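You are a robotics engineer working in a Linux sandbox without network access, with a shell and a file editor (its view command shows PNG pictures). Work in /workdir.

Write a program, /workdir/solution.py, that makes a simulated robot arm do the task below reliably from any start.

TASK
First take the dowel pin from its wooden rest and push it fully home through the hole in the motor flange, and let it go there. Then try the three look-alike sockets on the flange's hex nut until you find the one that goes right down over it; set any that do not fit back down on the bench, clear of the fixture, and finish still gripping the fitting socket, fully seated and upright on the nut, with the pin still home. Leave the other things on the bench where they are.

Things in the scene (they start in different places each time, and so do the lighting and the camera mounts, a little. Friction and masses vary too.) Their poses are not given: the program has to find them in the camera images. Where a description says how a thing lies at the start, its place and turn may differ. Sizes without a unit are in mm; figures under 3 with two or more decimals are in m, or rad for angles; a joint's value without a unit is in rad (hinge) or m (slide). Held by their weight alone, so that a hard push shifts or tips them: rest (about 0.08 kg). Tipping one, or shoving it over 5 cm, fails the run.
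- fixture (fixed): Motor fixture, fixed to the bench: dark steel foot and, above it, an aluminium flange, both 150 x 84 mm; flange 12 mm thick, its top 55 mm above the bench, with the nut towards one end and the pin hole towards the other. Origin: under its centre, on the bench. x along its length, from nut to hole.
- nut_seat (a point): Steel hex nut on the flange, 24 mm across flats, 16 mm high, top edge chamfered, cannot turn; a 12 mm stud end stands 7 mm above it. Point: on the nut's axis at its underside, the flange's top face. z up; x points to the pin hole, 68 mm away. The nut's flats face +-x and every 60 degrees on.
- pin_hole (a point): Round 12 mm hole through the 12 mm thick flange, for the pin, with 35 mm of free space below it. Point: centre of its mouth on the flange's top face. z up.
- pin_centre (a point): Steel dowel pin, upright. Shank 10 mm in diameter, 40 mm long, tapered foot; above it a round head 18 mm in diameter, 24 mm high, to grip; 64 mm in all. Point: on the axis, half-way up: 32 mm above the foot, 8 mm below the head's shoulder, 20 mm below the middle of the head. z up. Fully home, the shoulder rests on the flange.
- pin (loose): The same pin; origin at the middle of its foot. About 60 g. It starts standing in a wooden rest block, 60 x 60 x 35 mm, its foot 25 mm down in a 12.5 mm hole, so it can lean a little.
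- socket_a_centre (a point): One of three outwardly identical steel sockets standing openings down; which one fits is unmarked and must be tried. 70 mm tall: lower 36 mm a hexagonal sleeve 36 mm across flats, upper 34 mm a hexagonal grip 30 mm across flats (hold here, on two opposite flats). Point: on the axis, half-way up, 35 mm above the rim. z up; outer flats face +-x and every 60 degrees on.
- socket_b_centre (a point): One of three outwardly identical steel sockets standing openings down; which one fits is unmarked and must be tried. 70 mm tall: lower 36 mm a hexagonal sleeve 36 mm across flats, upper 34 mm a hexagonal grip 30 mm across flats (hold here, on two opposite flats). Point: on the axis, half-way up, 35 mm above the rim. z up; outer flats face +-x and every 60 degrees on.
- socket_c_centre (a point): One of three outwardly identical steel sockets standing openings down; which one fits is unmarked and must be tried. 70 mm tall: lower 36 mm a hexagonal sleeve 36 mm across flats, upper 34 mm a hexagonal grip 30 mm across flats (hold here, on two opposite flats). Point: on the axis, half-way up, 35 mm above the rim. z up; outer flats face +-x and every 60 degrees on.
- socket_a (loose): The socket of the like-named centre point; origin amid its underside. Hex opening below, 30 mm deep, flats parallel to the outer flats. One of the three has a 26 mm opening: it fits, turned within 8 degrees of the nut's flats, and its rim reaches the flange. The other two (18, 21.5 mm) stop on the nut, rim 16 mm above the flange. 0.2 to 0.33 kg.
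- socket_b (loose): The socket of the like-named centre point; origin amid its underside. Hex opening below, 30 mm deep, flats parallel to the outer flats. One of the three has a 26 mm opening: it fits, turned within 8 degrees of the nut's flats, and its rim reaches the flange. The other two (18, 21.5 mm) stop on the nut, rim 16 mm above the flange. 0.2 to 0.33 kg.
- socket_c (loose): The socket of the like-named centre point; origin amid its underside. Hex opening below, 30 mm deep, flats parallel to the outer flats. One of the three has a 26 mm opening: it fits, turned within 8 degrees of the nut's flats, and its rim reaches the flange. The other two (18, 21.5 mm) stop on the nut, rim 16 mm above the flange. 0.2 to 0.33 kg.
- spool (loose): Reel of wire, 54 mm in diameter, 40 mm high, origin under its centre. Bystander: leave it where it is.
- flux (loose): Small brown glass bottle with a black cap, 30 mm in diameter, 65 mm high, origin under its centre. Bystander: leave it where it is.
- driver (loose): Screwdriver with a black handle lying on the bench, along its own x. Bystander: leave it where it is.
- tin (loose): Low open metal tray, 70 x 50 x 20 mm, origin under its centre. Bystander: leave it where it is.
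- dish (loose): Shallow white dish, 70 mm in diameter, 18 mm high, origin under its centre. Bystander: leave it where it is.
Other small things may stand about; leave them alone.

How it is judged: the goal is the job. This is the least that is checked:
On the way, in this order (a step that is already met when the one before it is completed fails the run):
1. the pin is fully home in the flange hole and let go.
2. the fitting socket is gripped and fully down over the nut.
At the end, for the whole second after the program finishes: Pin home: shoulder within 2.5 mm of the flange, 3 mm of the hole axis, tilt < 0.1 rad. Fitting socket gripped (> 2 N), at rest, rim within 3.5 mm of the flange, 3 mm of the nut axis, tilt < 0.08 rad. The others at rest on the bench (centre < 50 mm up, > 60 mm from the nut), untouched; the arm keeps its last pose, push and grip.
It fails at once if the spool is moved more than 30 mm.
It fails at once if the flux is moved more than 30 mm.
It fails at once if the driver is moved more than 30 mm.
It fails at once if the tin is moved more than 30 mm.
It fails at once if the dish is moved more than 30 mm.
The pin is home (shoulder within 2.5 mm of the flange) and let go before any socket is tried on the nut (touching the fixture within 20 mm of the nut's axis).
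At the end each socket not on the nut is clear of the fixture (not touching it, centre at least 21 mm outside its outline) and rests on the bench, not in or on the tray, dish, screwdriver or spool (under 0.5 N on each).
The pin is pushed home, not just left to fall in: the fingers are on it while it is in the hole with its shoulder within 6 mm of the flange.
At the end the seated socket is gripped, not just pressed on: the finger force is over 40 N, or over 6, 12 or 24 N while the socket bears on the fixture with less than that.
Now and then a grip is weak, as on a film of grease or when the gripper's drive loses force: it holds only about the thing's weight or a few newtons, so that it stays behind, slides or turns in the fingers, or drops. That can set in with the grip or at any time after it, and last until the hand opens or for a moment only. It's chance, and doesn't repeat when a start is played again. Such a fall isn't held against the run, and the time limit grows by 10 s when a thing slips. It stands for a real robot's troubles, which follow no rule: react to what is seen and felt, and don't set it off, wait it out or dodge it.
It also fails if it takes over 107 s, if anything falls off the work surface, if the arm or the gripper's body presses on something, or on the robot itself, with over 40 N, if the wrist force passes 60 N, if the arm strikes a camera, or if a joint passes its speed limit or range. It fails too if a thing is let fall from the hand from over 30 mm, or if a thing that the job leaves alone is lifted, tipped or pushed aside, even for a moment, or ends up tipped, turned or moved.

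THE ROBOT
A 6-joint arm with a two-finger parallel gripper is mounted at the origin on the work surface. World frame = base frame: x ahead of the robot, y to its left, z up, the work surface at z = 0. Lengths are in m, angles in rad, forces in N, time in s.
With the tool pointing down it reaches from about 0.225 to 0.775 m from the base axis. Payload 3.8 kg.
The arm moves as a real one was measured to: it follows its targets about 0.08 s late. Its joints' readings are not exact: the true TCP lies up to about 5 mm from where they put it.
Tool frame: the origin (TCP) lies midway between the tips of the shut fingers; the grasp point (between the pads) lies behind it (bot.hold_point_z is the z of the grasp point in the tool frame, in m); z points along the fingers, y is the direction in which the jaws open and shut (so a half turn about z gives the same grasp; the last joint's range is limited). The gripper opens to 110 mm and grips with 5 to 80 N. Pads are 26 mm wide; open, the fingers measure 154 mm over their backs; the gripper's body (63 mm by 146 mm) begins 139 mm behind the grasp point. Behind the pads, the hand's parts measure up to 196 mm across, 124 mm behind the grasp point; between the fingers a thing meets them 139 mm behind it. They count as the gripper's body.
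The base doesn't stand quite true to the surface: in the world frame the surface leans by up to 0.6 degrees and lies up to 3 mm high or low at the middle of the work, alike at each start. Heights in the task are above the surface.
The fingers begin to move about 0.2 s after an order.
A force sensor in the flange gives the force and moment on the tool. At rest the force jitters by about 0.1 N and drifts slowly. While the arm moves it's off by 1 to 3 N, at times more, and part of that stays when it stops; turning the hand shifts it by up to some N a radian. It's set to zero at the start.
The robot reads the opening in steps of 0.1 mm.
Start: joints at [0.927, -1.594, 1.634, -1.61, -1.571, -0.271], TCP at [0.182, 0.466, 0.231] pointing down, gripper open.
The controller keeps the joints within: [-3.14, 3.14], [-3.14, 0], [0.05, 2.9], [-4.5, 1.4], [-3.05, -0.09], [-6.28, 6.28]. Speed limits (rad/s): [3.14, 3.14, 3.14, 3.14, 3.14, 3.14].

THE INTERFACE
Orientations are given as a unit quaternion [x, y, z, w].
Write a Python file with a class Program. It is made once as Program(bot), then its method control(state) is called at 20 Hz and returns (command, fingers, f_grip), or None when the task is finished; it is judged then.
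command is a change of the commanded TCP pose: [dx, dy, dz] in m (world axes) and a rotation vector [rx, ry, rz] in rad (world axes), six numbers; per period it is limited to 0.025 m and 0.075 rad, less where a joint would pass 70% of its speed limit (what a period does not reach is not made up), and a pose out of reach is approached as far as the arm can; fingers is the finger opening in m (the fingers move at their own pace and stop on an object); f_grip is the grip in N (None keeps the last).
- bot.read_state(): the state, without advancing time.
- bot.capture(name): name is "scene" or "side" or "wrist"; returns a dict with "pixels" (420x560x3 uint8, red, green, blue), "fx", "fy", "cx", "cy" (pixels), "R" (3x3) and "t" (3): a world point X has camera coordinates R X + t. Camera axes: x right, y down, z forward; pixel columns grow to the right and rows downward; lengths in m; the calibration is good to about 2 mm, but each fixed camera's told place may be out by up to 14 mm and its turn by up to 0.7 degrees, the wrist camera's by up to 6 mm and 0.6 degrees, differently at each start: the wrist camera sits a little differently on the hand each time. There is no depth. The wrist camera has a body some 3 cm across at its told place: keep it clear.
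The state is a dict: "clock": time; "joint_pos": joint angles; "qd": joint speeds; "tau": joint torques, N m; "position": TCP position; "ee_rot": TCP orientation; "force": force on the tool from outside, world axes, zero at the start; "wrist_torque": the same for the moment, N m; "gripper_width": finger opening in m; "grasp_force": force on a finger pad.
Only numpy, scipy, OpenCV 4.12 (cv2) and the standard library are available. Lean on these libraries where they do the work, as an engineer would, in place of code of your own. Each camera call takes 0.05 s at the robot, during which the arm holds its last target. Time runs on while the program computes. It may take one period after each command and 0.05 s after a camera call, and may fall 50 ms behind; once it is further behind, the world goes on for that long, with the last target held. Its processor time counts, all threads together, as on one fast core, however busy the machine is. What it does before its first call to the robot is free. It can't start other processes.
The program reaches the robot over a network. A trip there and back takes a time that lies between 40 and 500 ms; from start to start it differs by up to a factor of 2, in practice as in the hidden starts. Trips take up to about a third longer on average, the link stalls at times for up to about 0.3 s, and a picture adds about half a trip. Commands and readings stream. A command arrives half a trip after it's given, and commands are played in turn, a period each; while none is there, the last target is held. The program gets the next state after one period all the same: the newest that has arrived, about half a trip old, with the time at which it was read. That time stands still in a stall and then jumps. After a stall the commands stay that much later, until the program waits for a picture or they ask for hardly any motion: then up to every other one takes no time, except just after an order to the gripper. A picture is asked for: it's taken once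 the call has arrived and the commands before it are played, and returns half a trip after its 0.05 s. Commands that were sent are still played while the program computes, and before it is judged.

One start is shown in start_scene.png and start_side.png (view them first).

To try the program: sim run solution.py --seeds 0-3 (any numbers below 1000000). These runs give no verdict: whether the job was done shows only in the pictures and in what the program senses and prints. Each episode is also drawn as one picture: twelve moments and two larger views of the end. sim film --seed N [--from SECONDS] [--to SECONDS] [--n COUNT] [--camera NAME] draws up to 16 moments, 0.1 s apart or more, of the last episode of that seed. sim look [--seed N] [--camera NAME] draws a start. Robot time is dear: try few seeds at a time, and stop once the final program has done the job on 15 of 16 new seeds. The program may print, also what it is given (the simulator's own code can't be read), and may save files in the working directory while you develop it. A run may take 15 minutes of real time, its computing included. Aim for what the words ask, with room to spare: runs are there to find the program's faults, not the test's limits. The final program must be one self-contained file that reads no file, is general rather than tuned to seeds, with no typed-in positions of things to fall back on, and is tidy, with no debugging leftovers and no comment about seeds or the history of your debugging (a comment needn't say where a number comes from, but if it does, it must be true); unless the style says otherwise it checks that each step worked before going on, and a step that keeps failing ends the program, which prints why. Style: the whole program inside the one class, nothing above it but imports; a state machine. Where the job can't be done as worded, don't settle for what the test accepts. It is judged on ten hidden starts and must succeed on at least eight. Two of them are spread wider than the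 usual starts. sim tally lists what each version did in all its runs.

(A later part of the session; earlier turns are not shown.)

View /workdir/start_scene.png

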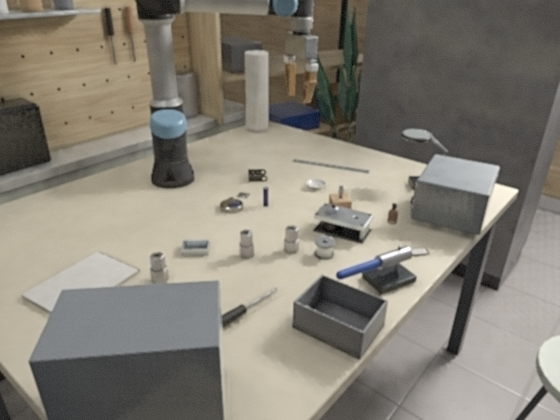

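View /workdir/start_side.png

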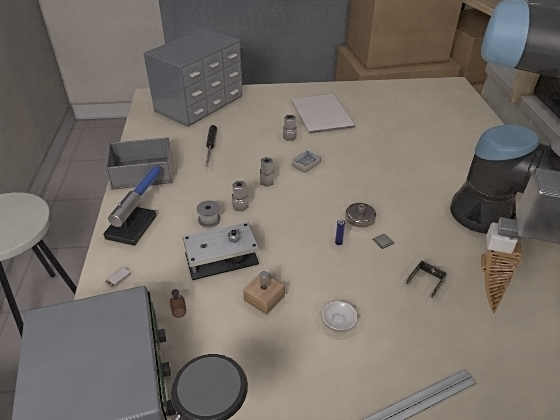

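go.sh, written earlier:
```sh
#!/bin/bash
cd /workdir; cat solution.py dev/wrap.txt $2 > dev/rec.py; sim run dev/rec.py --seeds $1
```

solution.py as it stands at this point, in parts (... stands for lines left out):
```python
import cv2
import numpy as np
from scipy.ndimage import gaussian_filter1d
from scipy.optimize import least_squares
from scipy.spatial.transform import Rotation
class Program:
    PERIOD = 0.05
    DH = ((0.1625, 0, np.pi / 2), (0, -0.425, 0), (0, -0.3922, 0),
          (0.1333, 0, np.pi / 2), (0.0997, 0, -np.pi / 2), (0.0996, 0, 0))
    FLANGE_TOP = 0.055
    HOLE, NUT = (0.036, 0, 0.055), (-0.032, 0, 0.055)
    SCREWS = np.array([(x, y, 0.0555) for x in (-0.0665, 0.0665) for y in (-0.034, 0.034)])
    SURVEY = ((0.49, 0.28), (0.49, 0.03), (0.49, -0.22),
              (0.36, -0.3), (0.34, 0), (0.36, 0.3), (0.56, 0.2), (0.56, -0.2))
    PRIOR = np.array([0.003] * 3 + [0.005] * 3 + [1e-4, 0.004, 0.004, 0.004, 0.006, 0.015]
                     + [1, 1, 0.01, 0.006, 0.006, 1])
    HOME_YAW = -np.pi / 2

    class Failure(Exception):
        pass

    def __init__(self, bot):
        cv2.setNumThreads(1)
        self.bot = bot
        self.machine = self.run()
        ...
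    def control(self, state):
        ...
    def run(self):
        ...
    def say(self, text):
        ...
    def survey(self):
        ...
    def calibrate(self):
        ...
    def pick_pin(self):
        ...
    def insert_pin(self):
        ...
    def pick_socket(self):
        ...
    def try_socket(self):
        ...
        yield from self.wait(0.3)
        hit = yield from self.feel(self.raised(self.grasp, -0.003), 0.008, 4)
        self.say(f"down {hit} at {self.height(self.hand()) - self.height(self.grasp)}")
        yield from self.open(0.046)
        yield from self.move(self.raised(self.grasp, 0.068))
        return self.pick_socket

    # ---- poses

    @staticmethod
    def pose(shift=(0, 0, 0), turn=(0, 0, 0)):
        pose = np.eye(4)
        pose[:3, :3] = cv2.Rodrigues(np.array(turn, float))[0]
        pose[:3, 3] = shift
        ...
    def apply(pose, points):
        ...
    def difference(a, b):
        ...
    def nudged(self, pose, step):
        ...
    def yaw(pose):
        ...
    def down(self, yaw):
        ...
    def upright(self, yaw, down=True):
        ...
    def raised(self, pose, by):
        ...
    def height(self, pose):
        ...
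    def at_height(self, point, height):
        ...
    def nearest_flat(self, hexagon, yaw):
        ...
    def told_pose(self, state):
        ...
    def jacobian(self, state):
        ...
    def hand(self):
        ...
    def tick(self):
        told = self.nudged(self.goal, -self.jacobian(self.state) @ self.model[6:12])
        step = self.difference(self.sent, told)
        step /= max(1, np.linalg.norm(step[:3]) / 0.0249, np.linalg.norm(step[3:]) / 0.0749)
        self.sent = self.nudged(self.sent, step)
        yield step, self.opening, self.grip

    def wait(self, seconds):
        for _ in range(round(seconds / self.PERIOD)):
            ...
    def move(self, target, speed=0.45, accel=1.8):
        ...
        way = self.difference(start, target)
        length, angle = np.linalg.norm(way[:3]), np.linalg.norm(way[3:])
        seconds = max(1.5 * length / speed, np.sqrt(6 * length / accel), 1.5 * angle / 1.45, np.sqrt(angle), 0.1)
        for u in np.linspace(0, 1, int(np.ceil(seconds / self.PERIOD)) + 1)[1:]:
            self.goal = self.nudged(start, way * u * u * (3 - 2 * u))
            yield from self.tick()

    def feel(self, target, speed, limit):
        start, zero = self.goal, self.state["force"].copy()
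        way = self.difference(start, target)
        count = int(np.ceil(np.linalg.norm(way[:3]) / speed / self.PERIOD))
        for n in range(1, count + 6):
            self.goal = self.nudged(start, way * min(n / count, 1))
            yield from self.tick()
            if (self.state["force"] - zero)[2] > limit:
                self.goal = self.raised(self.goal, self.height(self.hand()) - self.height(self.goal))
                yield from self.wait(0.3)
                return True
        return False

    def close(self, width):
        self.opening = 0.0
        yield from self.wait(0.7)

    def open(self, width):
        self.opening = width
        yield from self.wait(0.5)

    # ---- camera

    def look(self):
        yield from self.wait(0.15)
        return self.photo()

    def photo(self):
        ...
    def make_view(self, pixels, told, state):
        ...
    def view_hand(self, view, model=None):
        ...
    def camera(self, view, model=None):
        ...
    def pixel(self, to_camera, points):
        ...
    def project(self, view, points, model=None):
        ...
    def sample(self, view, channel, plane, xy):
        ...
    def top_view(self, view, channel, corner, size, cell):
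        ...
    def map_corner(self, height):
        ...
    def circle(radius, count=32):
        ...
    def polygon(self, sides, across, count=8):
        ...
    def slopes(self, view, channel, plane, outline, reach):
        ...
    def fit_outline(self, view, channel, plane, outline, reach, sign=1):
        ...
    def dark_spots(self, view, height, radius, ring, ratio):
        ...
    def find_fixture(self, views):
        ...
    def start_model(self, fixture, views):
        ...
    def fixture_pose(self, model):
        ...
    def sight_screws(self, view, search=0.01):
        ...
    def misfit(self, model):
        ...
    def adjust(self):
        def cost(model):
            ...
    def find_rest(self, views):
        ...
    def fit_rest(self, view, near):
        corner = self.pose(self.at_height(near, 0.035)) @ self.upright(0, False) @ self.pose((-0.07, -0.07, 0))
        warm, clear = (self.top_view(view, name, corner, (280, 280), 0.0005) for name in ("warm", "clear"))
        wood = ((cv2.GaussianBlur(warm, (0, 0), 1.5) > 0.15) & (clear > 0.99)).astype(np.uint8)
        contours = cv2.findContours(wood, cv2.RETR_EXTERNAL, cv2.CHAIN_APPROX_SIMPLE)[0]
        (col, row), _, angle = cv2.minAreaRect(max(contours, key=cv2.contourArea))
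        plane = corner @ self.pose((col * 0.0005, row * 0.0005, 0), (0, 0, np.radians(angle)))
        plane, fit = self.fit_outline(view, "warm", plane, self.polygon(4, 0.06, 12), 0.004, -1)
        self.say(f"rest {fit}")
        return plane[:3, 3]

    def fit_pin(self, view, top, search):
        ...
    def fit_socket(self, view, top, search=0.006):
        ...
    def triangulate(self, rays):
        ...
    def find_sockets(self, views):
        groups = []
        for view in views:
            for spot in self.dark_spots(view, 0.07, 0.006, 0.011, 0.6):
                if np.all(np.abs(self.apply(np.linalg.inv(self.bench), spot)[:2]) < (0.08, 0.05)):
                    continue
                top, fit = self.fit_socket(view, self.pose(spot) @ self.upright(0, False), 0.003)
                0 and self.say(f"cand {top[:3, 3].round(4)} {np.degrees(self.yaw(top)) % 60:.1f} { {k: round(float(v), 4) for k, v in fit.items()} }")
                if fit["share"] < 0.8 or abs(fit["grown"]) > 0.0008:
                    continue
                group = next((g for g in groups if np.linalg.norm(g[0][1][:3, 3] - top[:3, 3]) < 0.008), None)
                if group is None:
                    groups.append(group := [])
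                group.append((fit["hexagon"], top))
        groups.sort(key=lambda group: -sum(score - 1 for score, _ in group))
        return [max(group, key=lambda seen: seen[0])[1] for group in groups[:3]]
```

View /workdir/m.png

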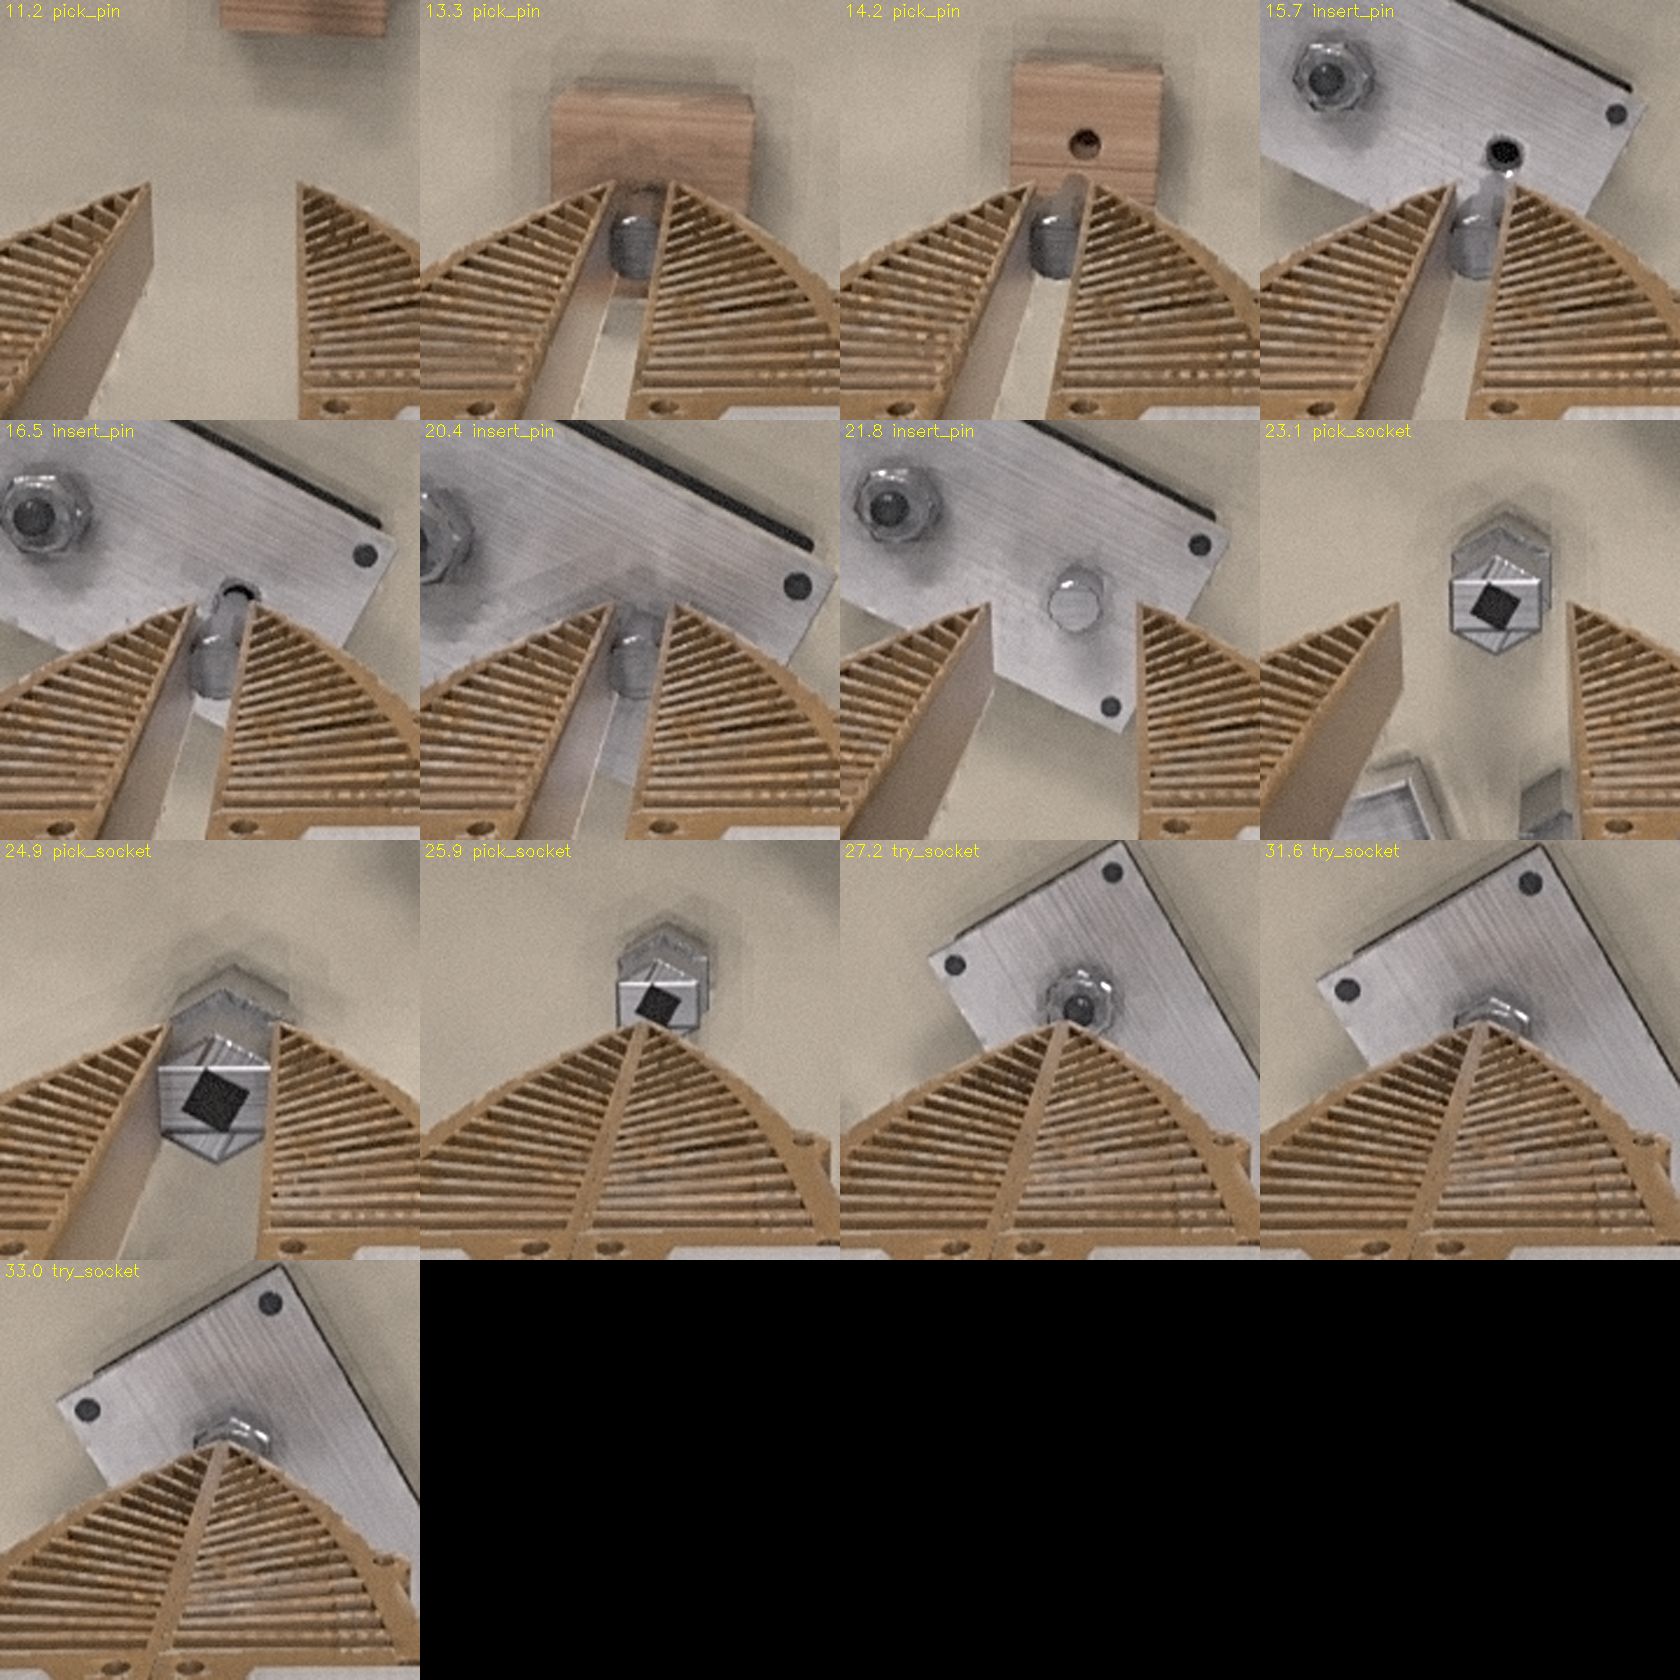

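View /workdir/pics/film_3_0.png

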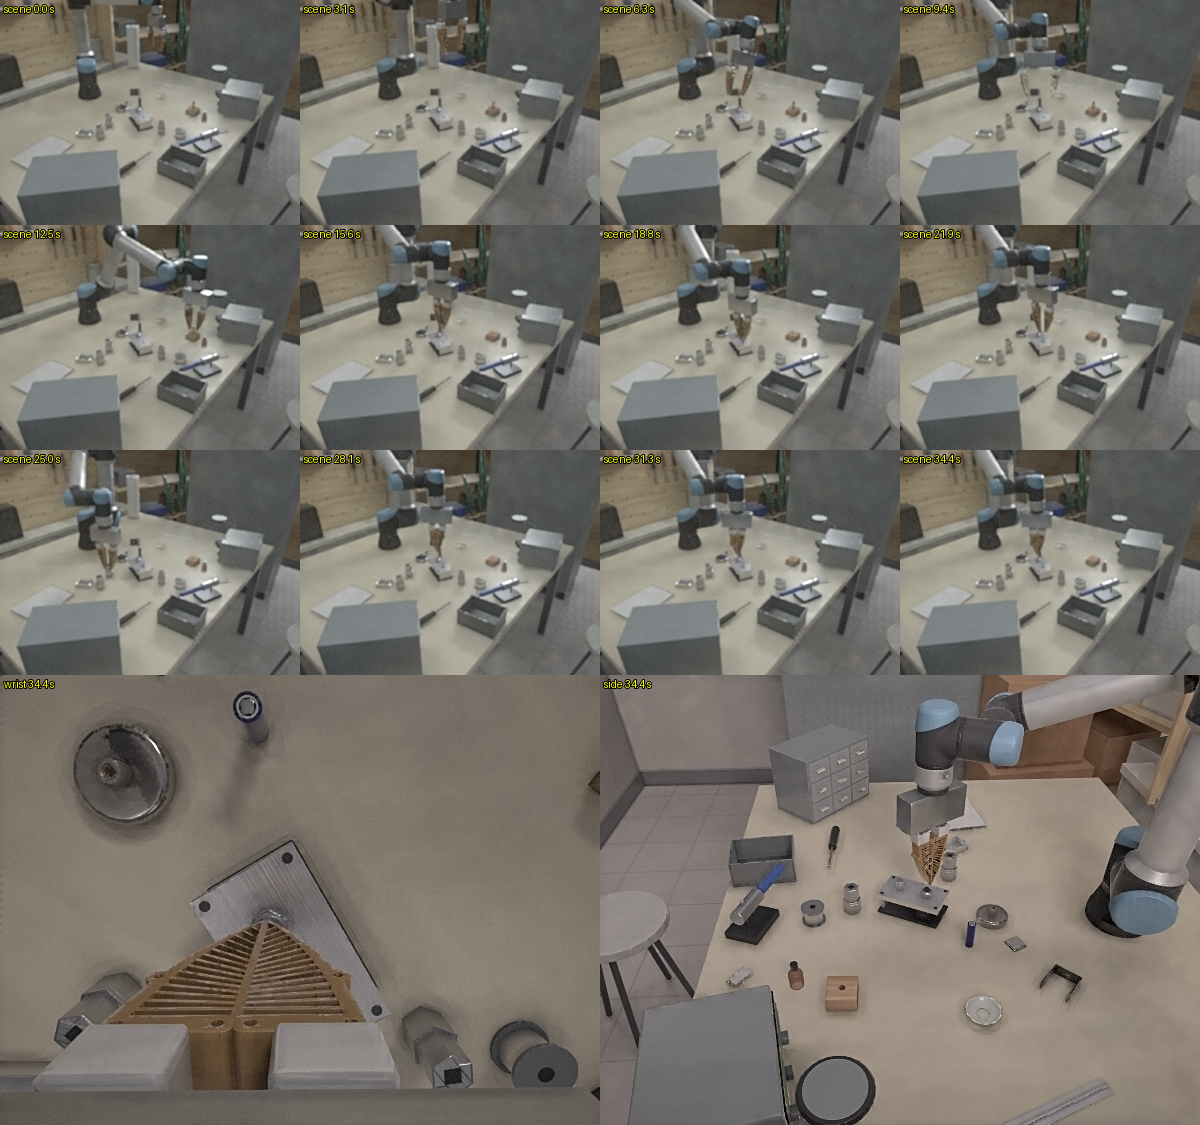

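```bash
cd /workdir; cp solution.py dev/v1.py; python3 - <<'E'
s=open('solution.py').read()
a=s.index("    class Failure(Exception)"); b=s.index("    # ---- poses")
s=s[:a]+'''    PIN_GRASP, SOCKET_GRASP = 0.020, 0.028
    CARRY = 0.105

    class Failure(Exception):
        pass

    class Dropped(Exception):
        pass

    def __init__(self, bot):
        cv2.setNumThreads(1)
        self.bot = bot
        self.machine = self.run()
        self.opening, self.grip = 0.11, 20.0
        self.holding = None
        self.model = np.zeros(18)
        self.sightings = []
        self.views = []
        self.surveyed = []
        self.mount = None
        self.bench = np.eye(4)
        self.sockets = []
        self.socket = None
        self.pin_in_hole = False
        self.troubles = {}

    def control(self, state):
        self.state = state
        return next(self.machine, None)

    def run(self):
        self.sent = self.told_pose(self.state)
        self.goal = self.sent.copy()
        step = self.survey
        while step:
            self.say(step.__name__)
            try:
                step = yield from step()
            except self.Dropped:
                step = self.back_away
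            except self.Failure as why:
                self.say(f"giving up: {why}")
                return
        self.say("done: the pin is home and the fitting socket is seated and gripped")

    def say(self, text):
        print(f"{self.state['clock']:6.1f} s  {text}")

    def trouble(self, what, limit=4):
        self.say(what)
        self.troubles[what] = self.troubles.get(what, 0) + 1
        if self.troubles[what] > limit:
            raise self.Failure(f"{what}, {limit + 1} times")

    # ---- states

    def survey(self):
        self.photo()
        for x, y in self.SURVEY:
            yield from self.move(self.pose((x, y, 0.36)) @ self.down(-np.pi))
            self.surveyed.append((yield from self.look()))
            fixture = self.find_fixture(self.surveyed) if len(self.surveyed) >= 3 else None
            if fixture is not None:
                self.start_model(fixture, self.surveyed)
                if self.find_rest(self.surveyed) is not None and len(self.find_sockets(self.surveyed)) >= 3:
                    return self.calibrate
        raise self.Failure("could not find the fixture, the pin's rest and three sockets")

    def calibrate(self):
        for yaw, tilt in ((-np.pi, (0.35, 0, 0)), (-2.0, (0, -0.3, 0)), (-0.9, (0, 0.3, 0))):
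            flange = self.apply(self.bench, (0, 0, self.FLANGE_TOP))
            yield from self.move(self.pose(flange) @ self.down(yaw) @ self.pose(turn=tilt) @ self.pose((0.05, 0, -0.085)))
            n = self.sight_screws((yield from self.look()))
            self.adjust()
            self.say(f"screws {n} rms {self.misfit(self.model).std():.3f}")
        self.rest = self.find_rest(self.surveyed)
        self.sockets = [{"top": top, "home": top, "tried": False} for top in self.find_sockets(self.views[1:])[:3]]
        self.say(f"model {(self.model * 1e3).round(1).tolist()}")
        return self.pick_pin

    def pick_pin(self):
        self.opening, yaw = 0.04, self.HOME_YAW
        if self.pin_in_hole:
            top = self.apply(self.bench, np.add(self.HOLE, (0, 0, 0.024)))
        else:
            yield from self.travel(self.camera_over(self.at_height(self.rest, 0.074), yaw, 0.045))
            view = yield from self.look()
            self.rest = self.fit_rest(view, self.rest)
            upright = self.at_height(self.rest, 0.074)
            disc, fit = self.fit_pin(view, self.pose(upright) @ self.upright(0, False), 0.008)
            top = disc[:3, 3]
            self.say(f"pin lean {(top - upright).round(4)} {self.dbg(fit)}")
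            if fit["share"] < 0.6 or fit["slope"] < 0.04 or abs(fit["grown"]) > 0.0012:
                self.trouble("the pin is not in its rest")
                return self.search
            if np.linalg.norm(top - upright) > 0.0015:
                lean = np.arctan2(*(top - upright)[1::-1])
                yaw, top = yaw + (lean - yaw) % np.pi - np.pi / 2, upright
        grasp = self.pose(top) @ self.upright(yaw) @ self.pose((0, 0, self.PIN_GRASP))
        yield from self.travel(self.raised(grasp, 0.03))
        yield from self.move(grasp, speed=0.08)
        if not (yield from self.close(0.018)):
            self.trouble("no firm grip on the pin")
            yield from self.release(0.04, 0.04)
            return self.pick_pin
        if not self.pin_in_hole:
            yield from self.move(self.raised(grasp, self.CARRY - 0.01), accel=1.0)
            yield from self.settle()
        return self.insert_pin

    def pin_home(self):
        return self.pose(self.apply(self.bench, self.HOLE)) @ self.upright(self.yaw(self.goal)) \\
            @ self.pose((0, 0, self.PIN_GRASP - 0.024))

    def insert_pin(self):
        if self.pin_in_hole:
            yield from self.move(self.raised(self.goal, 0.008))
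        else:
            yield from self.move(self.raised(self.pin_home(), self.CARRY - 0.015), accel=1.2)
            self.sight_screws((yield from self.look()))
            self.adjust()
            yield from self.enter_hole(self.pin_home(), 0.019)
        home = self.pin_home()
        touched = (yield from self.feel(self.raised(home, 0.002), 0.025, 8)) \\
            or (yield from self.feel(self.raised(home, -0.0025), 0.006, 6))
        gap = self.height(self.hand()) - self.height(home)
        self.say(f"pin touched {touched} gap {gap:.4f}")
        yield from self.release(0.04, 0.06 - gap)
        self.pin_in_hole = self.hole_covered((yield from self.look()))
        if not self.pin_in_hole:
            self.trouble("the pin is not in the hole")
            return self.search
        if not touched or abs(gap) > 0.002:
            self.trouble("the pin was not felt to stop fully home")
            return self.pick_pin
        return self.pick_socket

    def enter_hole(self, home, depth):
        across = np.cross(home[:3, 1], self.bench[:3, 2])
        above = 0.06
        for offset in (0, 0.003, -0.003, 0.006, -0.006, 0.009, -0.009, 0.012, -0.012):
            aim = self.pose(offset * across) @ home
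            yield from self.move(self.raised(aim, above), speed=0.12)
            if not (yield from self.feel(self.raised(aim, depth), 0.025, 9)):
                return
            gap = self.height(self.hand()) - self.height(home)
            if gap < 0.028:
                return
            self.say(f"the pin's foot missed the hole {gap}")
            above = max(gap, 0.04) + 0.003
            yield from self.move(self.raised(aim, above))
        raise self.Failure("the pin will not enter the hole")

    def pick_socket(self):
        if self.socket is None:
            untried = [socket for socket in self.sockets if not socket["tried"]]
            if not untried:
                self.trouble("none of the sockets went down over the nut", 1)
                for socket in self.sockets:
                    socket["tried"] = False
                return self.pick_socket
            self.socket = min(untried, key=lambda socket: np.linalg.norm(socket["top"][:3, 3] - self.goal[:3, 3]))
        self.opening, self.grip = 0.046, 20.0
        top = self.socket["top"]
        yaw = self.roomiest_yaw(top)
        yield from self.travel(self.pose(top[:3, 3]) @ self.upright(yaw) @ self.pose((0, 0, -0.035)))
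        top, fit = self.fit_socket((yield from self.look()), top, 0.015)
        self.say(f"socket {(top - self.socket['top'])[:3, 3].round(4)} {self.dbg(fit)}")
        if not self.is_socket(fit):
            self.trouble("the socket is not standing where it was")
            return self.search
        self.socket["top"] = top
        grasp = self.pose(top[:3, 3]) @ self.upright(self.nearest_flat(top, yaw)) @ self.pose((0, 0, self.SOCKET_GRASP))
        yield from self.move(self.raised(grasp, self.SOCKET_GRASP + 0.004), speed=0.15)
        yield from self.move(grasp, speed=0.08)
        firm = yield from self.close(0.030)
        self.held = self.held_socket(self.photo())
        if not firm or self.held is None:
            self.trouble("no firm grip on the socket")
            yield from self.release(0.046, 0.045)
            return self.pick_socket
        self.say(f"held {self.held[:3, 3].round(4)} yaw {np.degrees(self.yaw(self.held)) % 60:.1f}")
        if self.height(top) > 0.1 and self.on_nut(top) < 0.003 and self.height(top) < self.FLANGE_TOP + 0.074:
            return self.seat_socket
        yield from self.move(self.raised(grasp, self.CARRY + 0.07 - self.height(top)), accel=1.0)
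        if self.slipped((yield from self.look())):
            return self.put_back
        return self.put_back if self.socket["tried"] else self.bring_socket

    def on_nut(self, pose):
        return np.linalg.norm(self.apply(np.linalg.inv(self.bench), pose[:3, 3])[:2] - self.NUT[:2])

    def socket_seat(self):
        yaw = self.nearest_flat(self.bench, self.yaw(self.goal))
        top = self.apply(self.bench, np.add(self.NUT, (0, 0, 0.07)))
        return self.pose(top) @ self.upright(yaw) @ self.pose(-self.held[:3, 3])

    def bring_socket(self):
        yield from self.move(self.raised(self.socket_seat(), self.CARRY - self.FLANGE_TOP), accel=1.2)
        view = yield from self.look()
        if self.slipped(view):
            return self.put_back
        self.sight_screws(view)
        self.adjust()
        seat = self.socket_seat()
        yield from self.move(self.raised(seat, 0.027), accel=0.6)
        yield from self.settle()
        if (yield from self.feel(self.raised(seat, 0.018), 0.025, 6)) \\
                or (yield from self.feel(self.raised(seat, 0.012), 0.008, 6)):
            return self.judge_socket
        return self.seat_socket

    def seat_socket(self):
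        seat = self.socket_seat()
        if self.height(self.goal) - self.height(seat) < 0.004 or not (yield from self.feel(self.raised(seat, 0.002), 0.02, 8)):
            yield from self.feel(self.raised(seat, -0.0025), 0.006, 6)
        return self.judge_socket

    def judge_socket(self):
        seat = self.socket_seat()
        view = yield from self.look()
        gap = self.height(self.view_hand(view)) - self.height(seat)
        self.say(f"socket gap {gap:.4f}")
        if self.slipped(view, 0.001) or gap < -0.002:
            return self.back_away
        if gap < 0.0025:
            return self.hold_socket
        self.say(f"this socket stops {gap * 1000:.0f} mm above the flange")
        self.socket["tried"] = True
        yield from self.move(self.raised(seat, self.CARRY - self.FLANGE_TOP), accel=0.8)
        yield from self.settle()
        return self.put_back

    def hold_socket(self):
        self.grip = 55.0
        yield from self.wait(0.6)
        view = yield from self.look()
        self.say(f"force {self.state['grasp_force']} {self.state['force'].round(1)}")
        if self.slipped(view, 0.001) or self.state["grasp_force"] < 45:
            self.trouble("the grip on the seated socket is not firm")
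            return self.back_away
        return None

    def put_back(self):
        home = self.socket["home"]
        place = self.pose(home[:3, 3]) @ self.upright(self.roomiest_yaw(home, self.yaw(self.goal))) \\
            @ self.pose(-self.held[:3, 3])
        yield from self.move(self.raised(place, self.CARRY), accel=1.2)
        yield from self.move(self.raised(place, 0.027), accel=0.8)
        if self.slipped((yield from self.look())):
            touched = yield from self.feel(self.raised(place, -0.002), 0.02, 5)
        else:
            yield from self.move(self.raised(place, 0.002), speed=0.06)
            yield from self.settle()
            touched = yield from self.feel(self.raised(place, -0.003), 0.008, 5)
        self.say(f"down {touched} {self.height(self.hand()) - self.height(place):.4f}")
        yield from self.release(0.046, self.height(home) + 0.035 - self.height(self.goal))
        top, fit = self.fit_socket((yield from self.look()), home, 0.015)
        if not self.is_socket(fit):
            self.trouble("the socket is not standing where it was put")
            return self.search
        self.socket["top"] = top
        if self.socket["tried"]:
            self.socket = None
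        return self.pick_socket

    def back_away(self):
        self.trouble("the grip gave way", 6)
        self.lost_at = self.hand()[:3, 3]
        self.holding = None
        self.goal = self.hand()
        yield from self.release(0.046, max(0.16 - self.height(self.goal), 0.02))
        return self.search

    def search(self):
        self.opening = 0.11
        near = getattr(self, "lost_at", self.goal[:3, 3])
        for yaw, dx in ((self.HOME_YAW, 0),):
            yield from self.travel(self.camera_over(self.at_height(near, 0.05), yaw, 0.15))
            view = yield from self.look()
        for old in sorted(self.surveyed, key=lambda v: np.linalg.norm(v["told"][:2, 3] - near[:2]))[:2]:
            yield from self.travel(self.view_hand(old))
            new = yield from self.look()
            score, spot = self.find_change(old, new)
            self.say(f"change {score} {spot}")
            if score > getattr(self, "best", (0,))[0]:
                self.best = score, spot
        for dx in (0, 0.08):
            yield from self.travel(self.pose((dx, 0, 0)) @ self.camera_over(self.at_height(self.best[1], 0.05), -np.pi, 0.07))
            view = yield from self.look()
        raise self.Failure("lost")

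    def find_change(self, old, new):
        change = sum(np.abs(cv2.GaussianBlur(new[name] - old[name], (0, 0), 1.5)) for name in ("grey", "warm"))
        edges = []
        for view in (old, new):
            grey = cv2.GaussianBlur(view["grey"], (0, 0), 0.8)
            edges.append(np.minimum(np.hypot(*np.gradient(grey)), 0.08))
        fresh = np.maximum(edges[1] - cv2.dilate(edges[0], np.ones((3, 3))) - 0.01, 0) * np.minimum(change / 0.1, 1)
        new["fresh"] = (fresh * new["clear"]).astype(np.float32)
        corner = self.map_corner(0.02)
        heat = cv2.GaussianBlur(self.top_view(new, "fresh", corner, (420, 750), 0.0015), (0, 0), 10)
        _, score, _, (col, row) = cv2.minMaxLoc(heat)
        return score, self.apply(corner, (col * 0.0015, row * 0.0015, 0))

    def dbg(self, fit):
        return {k: round(float(v), 4) for k, v in fit.items()}

    def camera_over(self, point, yaw, clearance):
        return self.pose(point) @ self.upright(yaw) @ self.pose((*-self.mount[:2, 3], -clearance))

    def roomiest_yaw(self, top, prefer=HOME_YAW):
        def cost(yaw):
            hand = self.pose(top[:3, 3]) @ self.upright(yaw)
            fingers = self.apply(hand, [(x, y, 0) for x in (-0.013, 0.013) for y in (-0.042, -0.025, 0.025, 0.042)])
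            room = [np.linalg.norm(fingers - other["top"][:3, 3], axis=1).min() - 0.021
                    for other in self.sockets if other is not self.socket]
            if self.height(top) < 0.1:
                outside = np.abs(self.apply(np.linalg.inv(self.bench), fingers)[:, :2]) - (0.075, 0.042)
                room.append(outside.max(axis=1).min())
            return abs(yaw - prefer) - 200 * min(*room, 0.015)
        return min((self.nearest_flat(top, prefer) + n * np.pi / 3 for n in (-1, 0, 1)), key=cost)

    def held_socket(self, view):
        hand = self.view_hand(view)
        top, fit = self.fit_socket(view, hand @ self.pose((0, 0, -self.SOCKET_GRASP)), 0.008)
        return np.linalg.inv(hand) @ top if self.is_socket(fit) else None

    def slipped(self, view, tolerance=0.0004):
        now = self.held_socket(view)
        self.say(f"in hand {None if now is None else ((now - self.held)[:2, 3] * 1e3).round(2)}")
        if now is not None and np.linalg.norm((now - self.held)[:3, 3]) < tolerance:
            return False
        self.trouble("the socket has moved in the fingers", 8)
        return True

    @staticmethod
    def is_socket(fit):
        return fit["share"] > 0.75 and fit["slope"] > 0.08 and abs(fit["grown"]) < 0.0008

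    def hole_covered(self, view):
        core, around = self.sample(view, "grey", self.bench @ self.pose(self.HOLE),
                                   np.array([self.circle(r)[0] for r in (0.003, 0.022)]))
        self.say(f"hole {np.percentile(core, 20) / np.median(around):.2f}")
        return np.percentile(core, 20) > 0.4 * np.median(around)

'''+s[b:]
a=s.index("    def feel(self"); b=s.index("    # ---- camera")
s=s[:a]+'''    def travel(self, target):
        safe = min(0.11, self.height(target))
        if self.height(self.goal) < safe - 0.005:
            yield from self.move(self.raised(self.goal, safe - self.height(self.goal)))
        yield from self.move(target)

    def settle(self):
        for _ in range(16):
            yield from self.tick()
            if np.linalg.norm(self.state["position"] - self.sent[:3, 3]) < 0.0003:
                return

    def feel(self, target, speed, limit):
        start, zero = self.goal, self.state["force"][2]
        way = self.difference(start, target)
        count = max(int(np.ceil(np.linalg.norm(way[:3]) / speed / self.PERIOD)), 1)
        done = 0
        for _ in range(2 * count + 20):
            lead = np.linalg.norm(self.state["position"] - self.sent[:3, 3])
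            if done == count and lead < 0.0002:
                break
            if lead < 0.33 * speed + 0.0005:
                done = min(done + 1, count)
            self.goal = self.nudged(start, way * done / count)
            yield from self.tick()
            if self.state["force"][2] - zero > limit:
                self.goal = self.raised(self.goal, self.height(self.hand()) - self.height(self.goal))
                yield from self.wait(0.3)
                return True
        return False

    def close(self, width):
        self.opening, firm = 0.0, 0
        for _ in range(30):
            yield from self.tick()
            firm = firm + 1 if self.state["grasp_force"] > 0.6 * self.grip else 0
            if firm == 3:
                break
        self.say(f"closed {self.state['gripper_width']:.4f} {self.state['grasp_force']:.1f}")
        if firm == 3 and -0.007 < self.state["gripper_width"] - width < 0.001:
            self.holding = width
        return self.holding is not None

    def release(self, opening, rise):
        self.holding, self.opening = None, opening
        for _ in range(30):
            yield from self.tick()
            if self.state["gripper_width"] > opening - 0.006:
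                break
        yield from self.move(self.raised(self.goal, rise))

'''+s[b:]
s=s.replace("""        yield step, self.opening, self.grip
""","""        yield step, self.opening, self.grip
        if self.holding and self.state["gripper_width"] < self.holding - 0.009:
            raise self.Dropped
""")
i=s.index("                0 and self.say(f\"cand"); j=s.index("\n",i); s=s[:i]+s[j+1:]
s=s.replace("""if fit["share"] < 0.8 or abs(fit["grown"]) > 0.0008:
                    continue
                group""","""if not self.is_socket(fit):
                    continue
                group""")
s=s.replace("""        return [max(group, key=lambda seen: seen[0])[1] for group in groups[:3]]""","""        self.say(f"groups {[(g[0][1][:2, 3].round(3).tolist(), len(g), round(float(sum(x - 1 for x, _ in g)), 1)) for g in groups]}")
        return [max(group, key=lambda seen: seen[0])[1] for group in groups]""")
s=s.replace("""self.say(f"rest {fit}")""","""self.say(f"rest {self.dbg(fit)}")""")
open('solution.py','w').write(s)
E
dev/go.sh 0-3
```

```text
seed 0: ran (52.93 s, 0.33 s of it while the program computed)
  peaks (forces smoothed over 0.04 s; joint_speed as a share of its limit): {'wrist_N': 16.66, 'joint_speed': 0.65}
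  printed:
       0.0 s  survey
       4.6 s  groups [([0.628, -0.07], 3, 2.6), ([0.426, -0.289], 2, 1.8), ([0.377, -0.187], 1, 0.5)]
       4.6 s  calibrate
       6.2 s  screws 4 rms 0.034
       7.9 s  screws 4 rms 0.043
       9.6 s  screws 4 rms 0.045
       9.6 s  groups [([0.381, -0.184], 3, 5.0), ([0.632, -0.068], 4, 4.7), ([0.43, -0.287], 3, 2.5)]
       9.6 s  model [-2.5, 2.9, 1.1, 7.5, -2.9, 2.7, 0.0, 0.1, -4.7, -2.7, 0.7, 17.3, 485.6, -57.4, -2.2, 4.0, -1.5, -486.8]
       9.6 s  pick_pin
      11.1 s  rest {'share': 0.5417, 'slope': 0.0649, 'grown': 0.0003}
      11.1 s  pin lean [-0.0002  0.0004  0.    ] {'share': 0.9167, 'slope': 0.1281, 'grown': -0.0003}
      12.8 s  closed 0.0152 20.0
      13.8 s  insert_pin
      19.8 s  pin touched True gap -0.0002
      21.1 s  hole 0.83
      21.1 s  pick_socket
      22.1 s  socket [ 0.0001 -0.0002 -0.    ] {'share': 0.9688, 'slope': 0.539, 'grown': -0.0, 'hexagon': 3.3038}
      23.8 s  closed 0.0283 20.0
      24.3 s  held [ 0.0001  0.     -0.028 ] yaw 29.6
      25.5 s  in hand [-0.04 -0.02]
      25.5 s  bring_socket
      26.9 s  in hand [0.01 0.03]
      30.8 s  judge_socket
      31.2 s  socket gap 0.0133
      31.2 s  in hand [-0.01  0.03]
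      31.2 s  this socket stops 13 mm above the flange
      32.0 s  put_back
      34.2 s  in hand [0.02 0.03]
      36.5 s  down True -0.0003
      37.8 s  pick_socket
      39.2 s  socket [ 0.0001 -0.0001 -0.    ] {'share': 0.9375, 'slope': 0.5832, 'grown': -0.0, 'hexagon': 3.4563}
      40.7 s  closed 0.0283 20.0
      40.9 s  held [ 0.     0.    -0.028] yaw 29.9
      42.1 s  in hand [ 0.01 -0.  ]
      42.1 s  bring_socket
      43.4 s  in hand [0.04 0.01]
      47.0 s  seat_socket
      50.1 s  judge_socket
      50.5 s  socket gap -0.0003
      50.5 s  in hand [ 0.09 -0.02]
      50.5 s  hold_socket
      51.5 s  force 54.987635137790804 [-7.1 -2.6  1.3]
      51.5 s  in hand [0.09 0.  ]
      51.5 s  done: the pin is home and the fitting socket is seated and gripped
    rec 2226816 cpu 0.79
seed 1: ran (14.65 s, 1.05 s of it while the program computed)
  peaks (forces smoothed over 0.04 s; joint_speed as a share of its limit): {'wrist_N': 2.23, 'joint_speed': 0.39}
  printed:
       0.0 s  survey
       4.8 s  groups [([0.447, -0.138], 1, 1.0), ([0.529, -0.144], 1, 0.9)]
       6.1 s  groups [([0.529, -0.144], 2, 1.8), ([0.447, -0.138], 2, 1.8)]
       7.8 s  groups [([0.529, -0.144], 2, 1.8), ([0.447, -0.138], 2, 1.8)]
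       9.4 s  groups [([0.529, -0.143], 2, 1.8), ([0.447, -0.137], 2, 1.8)]
      11.0 s  groups [([0.529, -0.142], 2, 1.8), ([0.446, -0.137], 1, 1.0)]
      13.0 s  groups [([0.529, -0.142], 3, 2.7), ([0.446, -0.137], 2, 1.9)]
      13.0 s  giving up: could not find the fixture, the pin's rest and three sockets
    rec 2226816 cpu 1.16
seed 2: ran (56.52 s, 0.38 s of it while the program computed)
  peaks (forces smoothed over 0.04 s; joint_speed as a share of its limit): {'wrist_N': 30.1, 'joint_speed': 0.62}
  printed:
       0.0 s  survey
       4.5 s  groups [([0.706, -0.106], 3, 1.9), ([0.471, -0.143], 2, 1.8), ([0.51, -0.248], 2, 1.2)]
       4.5 s  calibrate
       6.0 s  screws 4 rms 0.050
       7.7 s  screws 4 rms 0.049
       9.5 s  screws 4 rms 0.047
       9.5 s  groups [([0.475, -0.143], 5, 7.5), ([0.71, -0.105], 4, 4.0), ([0.514, -0.248], 3, 2.3)]
       9.5 s  model [-3.7, 0.2, -1.4, -4.8, -0.8, 1.4, 0.0, -0.5, -4.5, -2.9, 0.9, 10.5, 545.3, -40.8, -1.8, 4.2, -1.3, -411.2]
       9.5 s  pick_pin
      10.9 s  rest {'share': 0.7083, 'slope': 0.0569, 'grown': 0.0008}
      10.9 s  pin lean [-0.0002 -0.0004 -0.    ] {'share': 0.9167, 'slope': 0.1214, 'grown': -0.0003}
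      12.7 s  closed 0.0152 20.0
      13.7 s  insert_pin
      19.0 s  pin touched True gap 0.0058
      20.4 s  hole 0.90
      20.4 s  the pin was not felt to stop fully home
      20.4 s  pick_pin
      21.9 s  closed 0.0139 20.0
      21.9 s  insert_pin
      23.5 s  pin touched True gap -0.0001
      24.8 s  hole 0.90
      24.8 s  pick_socket
      25.9 s  socket [ 0. -0. -0.] {'share': 1.0, 'slope': 0.4329, 'grown': 0.0, 'hexagon': 3.8459}
      27.3 s  closed 0.0283 20.0
      27.6 s  held [ 0.0001 -0.     -0.028 ] yaw 30.2
      28.8 s  in hand [-0.05 -0.01]
      28.8 s  bring_socket
      29.9 s  in hand [-0.04  0.02]
      33.5 s  judge_socket
      33.9 s  socket gap 0.0142
      33.9 s  in hand [-0.07  0.01]
      33.9 s  this socket stops 14 mm above the flange
      34.6 s  put_back
      36.6 s  in hand [-0.05  0.  ]
      38.3 s  down True -0.0008
      39.6 s  pick_socket
      40.9 s  socket [ 0.     -0.0002 -0.    ] {'share': 0.9688, 'slope': 0.5907, 'grown': -0.0, 'hexagon': 3.2583}
      42.3 s  closed 0.0283 20.0
      42.6 s  held [-0.     0.    -0.028] yaw 28.5
      43.7 s  in hand [-0.01 -0.02]
      43.7 s  bring_socket
      45.2 s  in hand [ 0.   -0.01]
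      50.8 s  seat_socket
      53.8 s  judge_socket
      54.1 s  socket gap -0.0004
      54.1 s  in hand [ 0.03 -0.06]
      54.1 s  hold_socket
      55.1 s  force 54.9982642549503 [0.6 0.1 0.9]
      55.1 s  in hand [ 0.02 -0.08]
      55.1 s  done: the pin is home and the fitting socket is seated and gripped
    rec 2226816 cpu 0.85
seed 3: ran (71.68 s, 0.38 s of it while the program computed)
  peaks (forces smoothed over 0.04 s; joint_speed as a share of its limit): {'wrist_N': 19.92, 'joint_speed': 0.64}
  printed:
       0.0 s  survey
       4.8 s  groups [([0.506, -0.134], 3, 2.8), ([0.501, -0.244], 2, 1.9), ([0.405, -0.208], 2, 1.4)]
       4.8 s  calibrate
       6.6 s  screws 4 rms 0.041
       8.4 s  screws 4 rms 0.049
      10.2 s  screws 4 rms 0.052
      10.2 s  groups [([0.507, -0.132], 5, 6.5), ([0.502, -0.242], 2, 1.9), ([0.406, -0.207], 2, 1.4)]
      10.2 s  model [0.8, 0.7, 1.9, 3.7, -2.7, 1.8, 0.0, -0.7, -3.1, -4.1, 0.8, 15.4, 521.0, 23.0, -2.0, 4.2, -2.1, 79.0]
      10.2 s  pick_pin
      11.8 s  rest {'share': 0.6042, 'slope': 0.0602, 'grown': 0.0002}
      11.8 s  pin lean [-0.0005 -0.0012 -0.    ] {'share': 0.9167, 'slope': 0.1507, 'grown': -0.0002}
      13.6 s  closed 0.0151 20.0
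      14.7 s  insert_pin
      20.9 s  pin touched True gap 0.0002
      22.4 s  hole 0.89
      22.4 s  pick_socket
      23.6 s  socket [ 0.0002 -0.0002 -0.    ] {'share': 0.9375, 'slope': 0.3998, 'grown': -0.0001, 'hexagon': 3.8792}
      25.1 s  closed 0.0283 20.0
      25.4 s  held [-0.    -0.    -0.028] yaw 30.0
      26.7 s  in hand [-0.04  0.01]
      26.7 s  bring_socket
      28.0 s  in hand [-0.02 -0.01]
      31.5 s  judge_socket
      31.9 s  socket gap 0.0154
      31.9 s  in hand [ 0.03 -0.  ]
      31.9 s  this socket stops 15 mm above the flange
      32.8 s  put_back
      34.9 s  in hand [-0.05  0.  ]
      37.2 s  down True -0.0002
      38.6 s  pick_socket
      39.7 s  socket [ 0.0002 -0.0002 -0.    ] {'share': 0.9688, 'slope': 0.3676, 'grown': -0.0, 'hexagon': 3.1981}
      41.3 s  closed 0.0283 20.0
      41.6 s  held [-0.     0.    -0.028] yaw 29.4
      42.9 s  in hand [-0.04 -0.03]
      42.9 s  bring_socket
      44.5 s  in hand [-0.03 -0.  ]
      48.1 s  judge_socket
      48.6 s  socket gap 0.0138
      48.6 s  in hand [-0.01  0.03]
      48.6 s  this socket stops 14 mm above the flange
      49.4 s  put_back
      51.9 s  in hand [0.01 0.03]
      53.6 s  down True -0.0001
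      55.0 s  pick_socket
      56.0 s  socket [ 0.0004 -0.0002 -0.    ] {'share': 1.0, 'slope': 0.4041, 'grown': 0.0, 'hexagon': 2.6247}
      57.5 s  closed 0.0283 20.0
      57.9 s  held [-0.0001  0.     -0.028 ] yaw 29.9
      59.1 s  in hand [ 0.02 -0.04]
      59.1 s  bring_socket
      60.6 s  in hand [ 0.01 -0.03]
      65.8 s  seat_socket
      68.7 s  judge_socket
      69.2 s  socket gap -0.0003
      69.2 s  in hand [ 0.03 -0.06]
      69.2 s  hold_socket
      70.2 s  force 54.992390348842534 [0.2 0.2 0.5]
      70.2 s  in hand [ 0.03 -0.06]
      70.2 s  done: the pin is home and the fitting socket is seated and gripped
    rec 2226816 cpu 0.96
seed 0 drawn, picture: /workdir/pics/film_7_0.png
seed 1 drawn, picture: /workdir/pics/film_7_1.png
seed 2 drawn, picture: /workdir/pics/film_7_2.png
seed 3 drawn, picture: /workdir/pics/film_7_3.png
4 run
```

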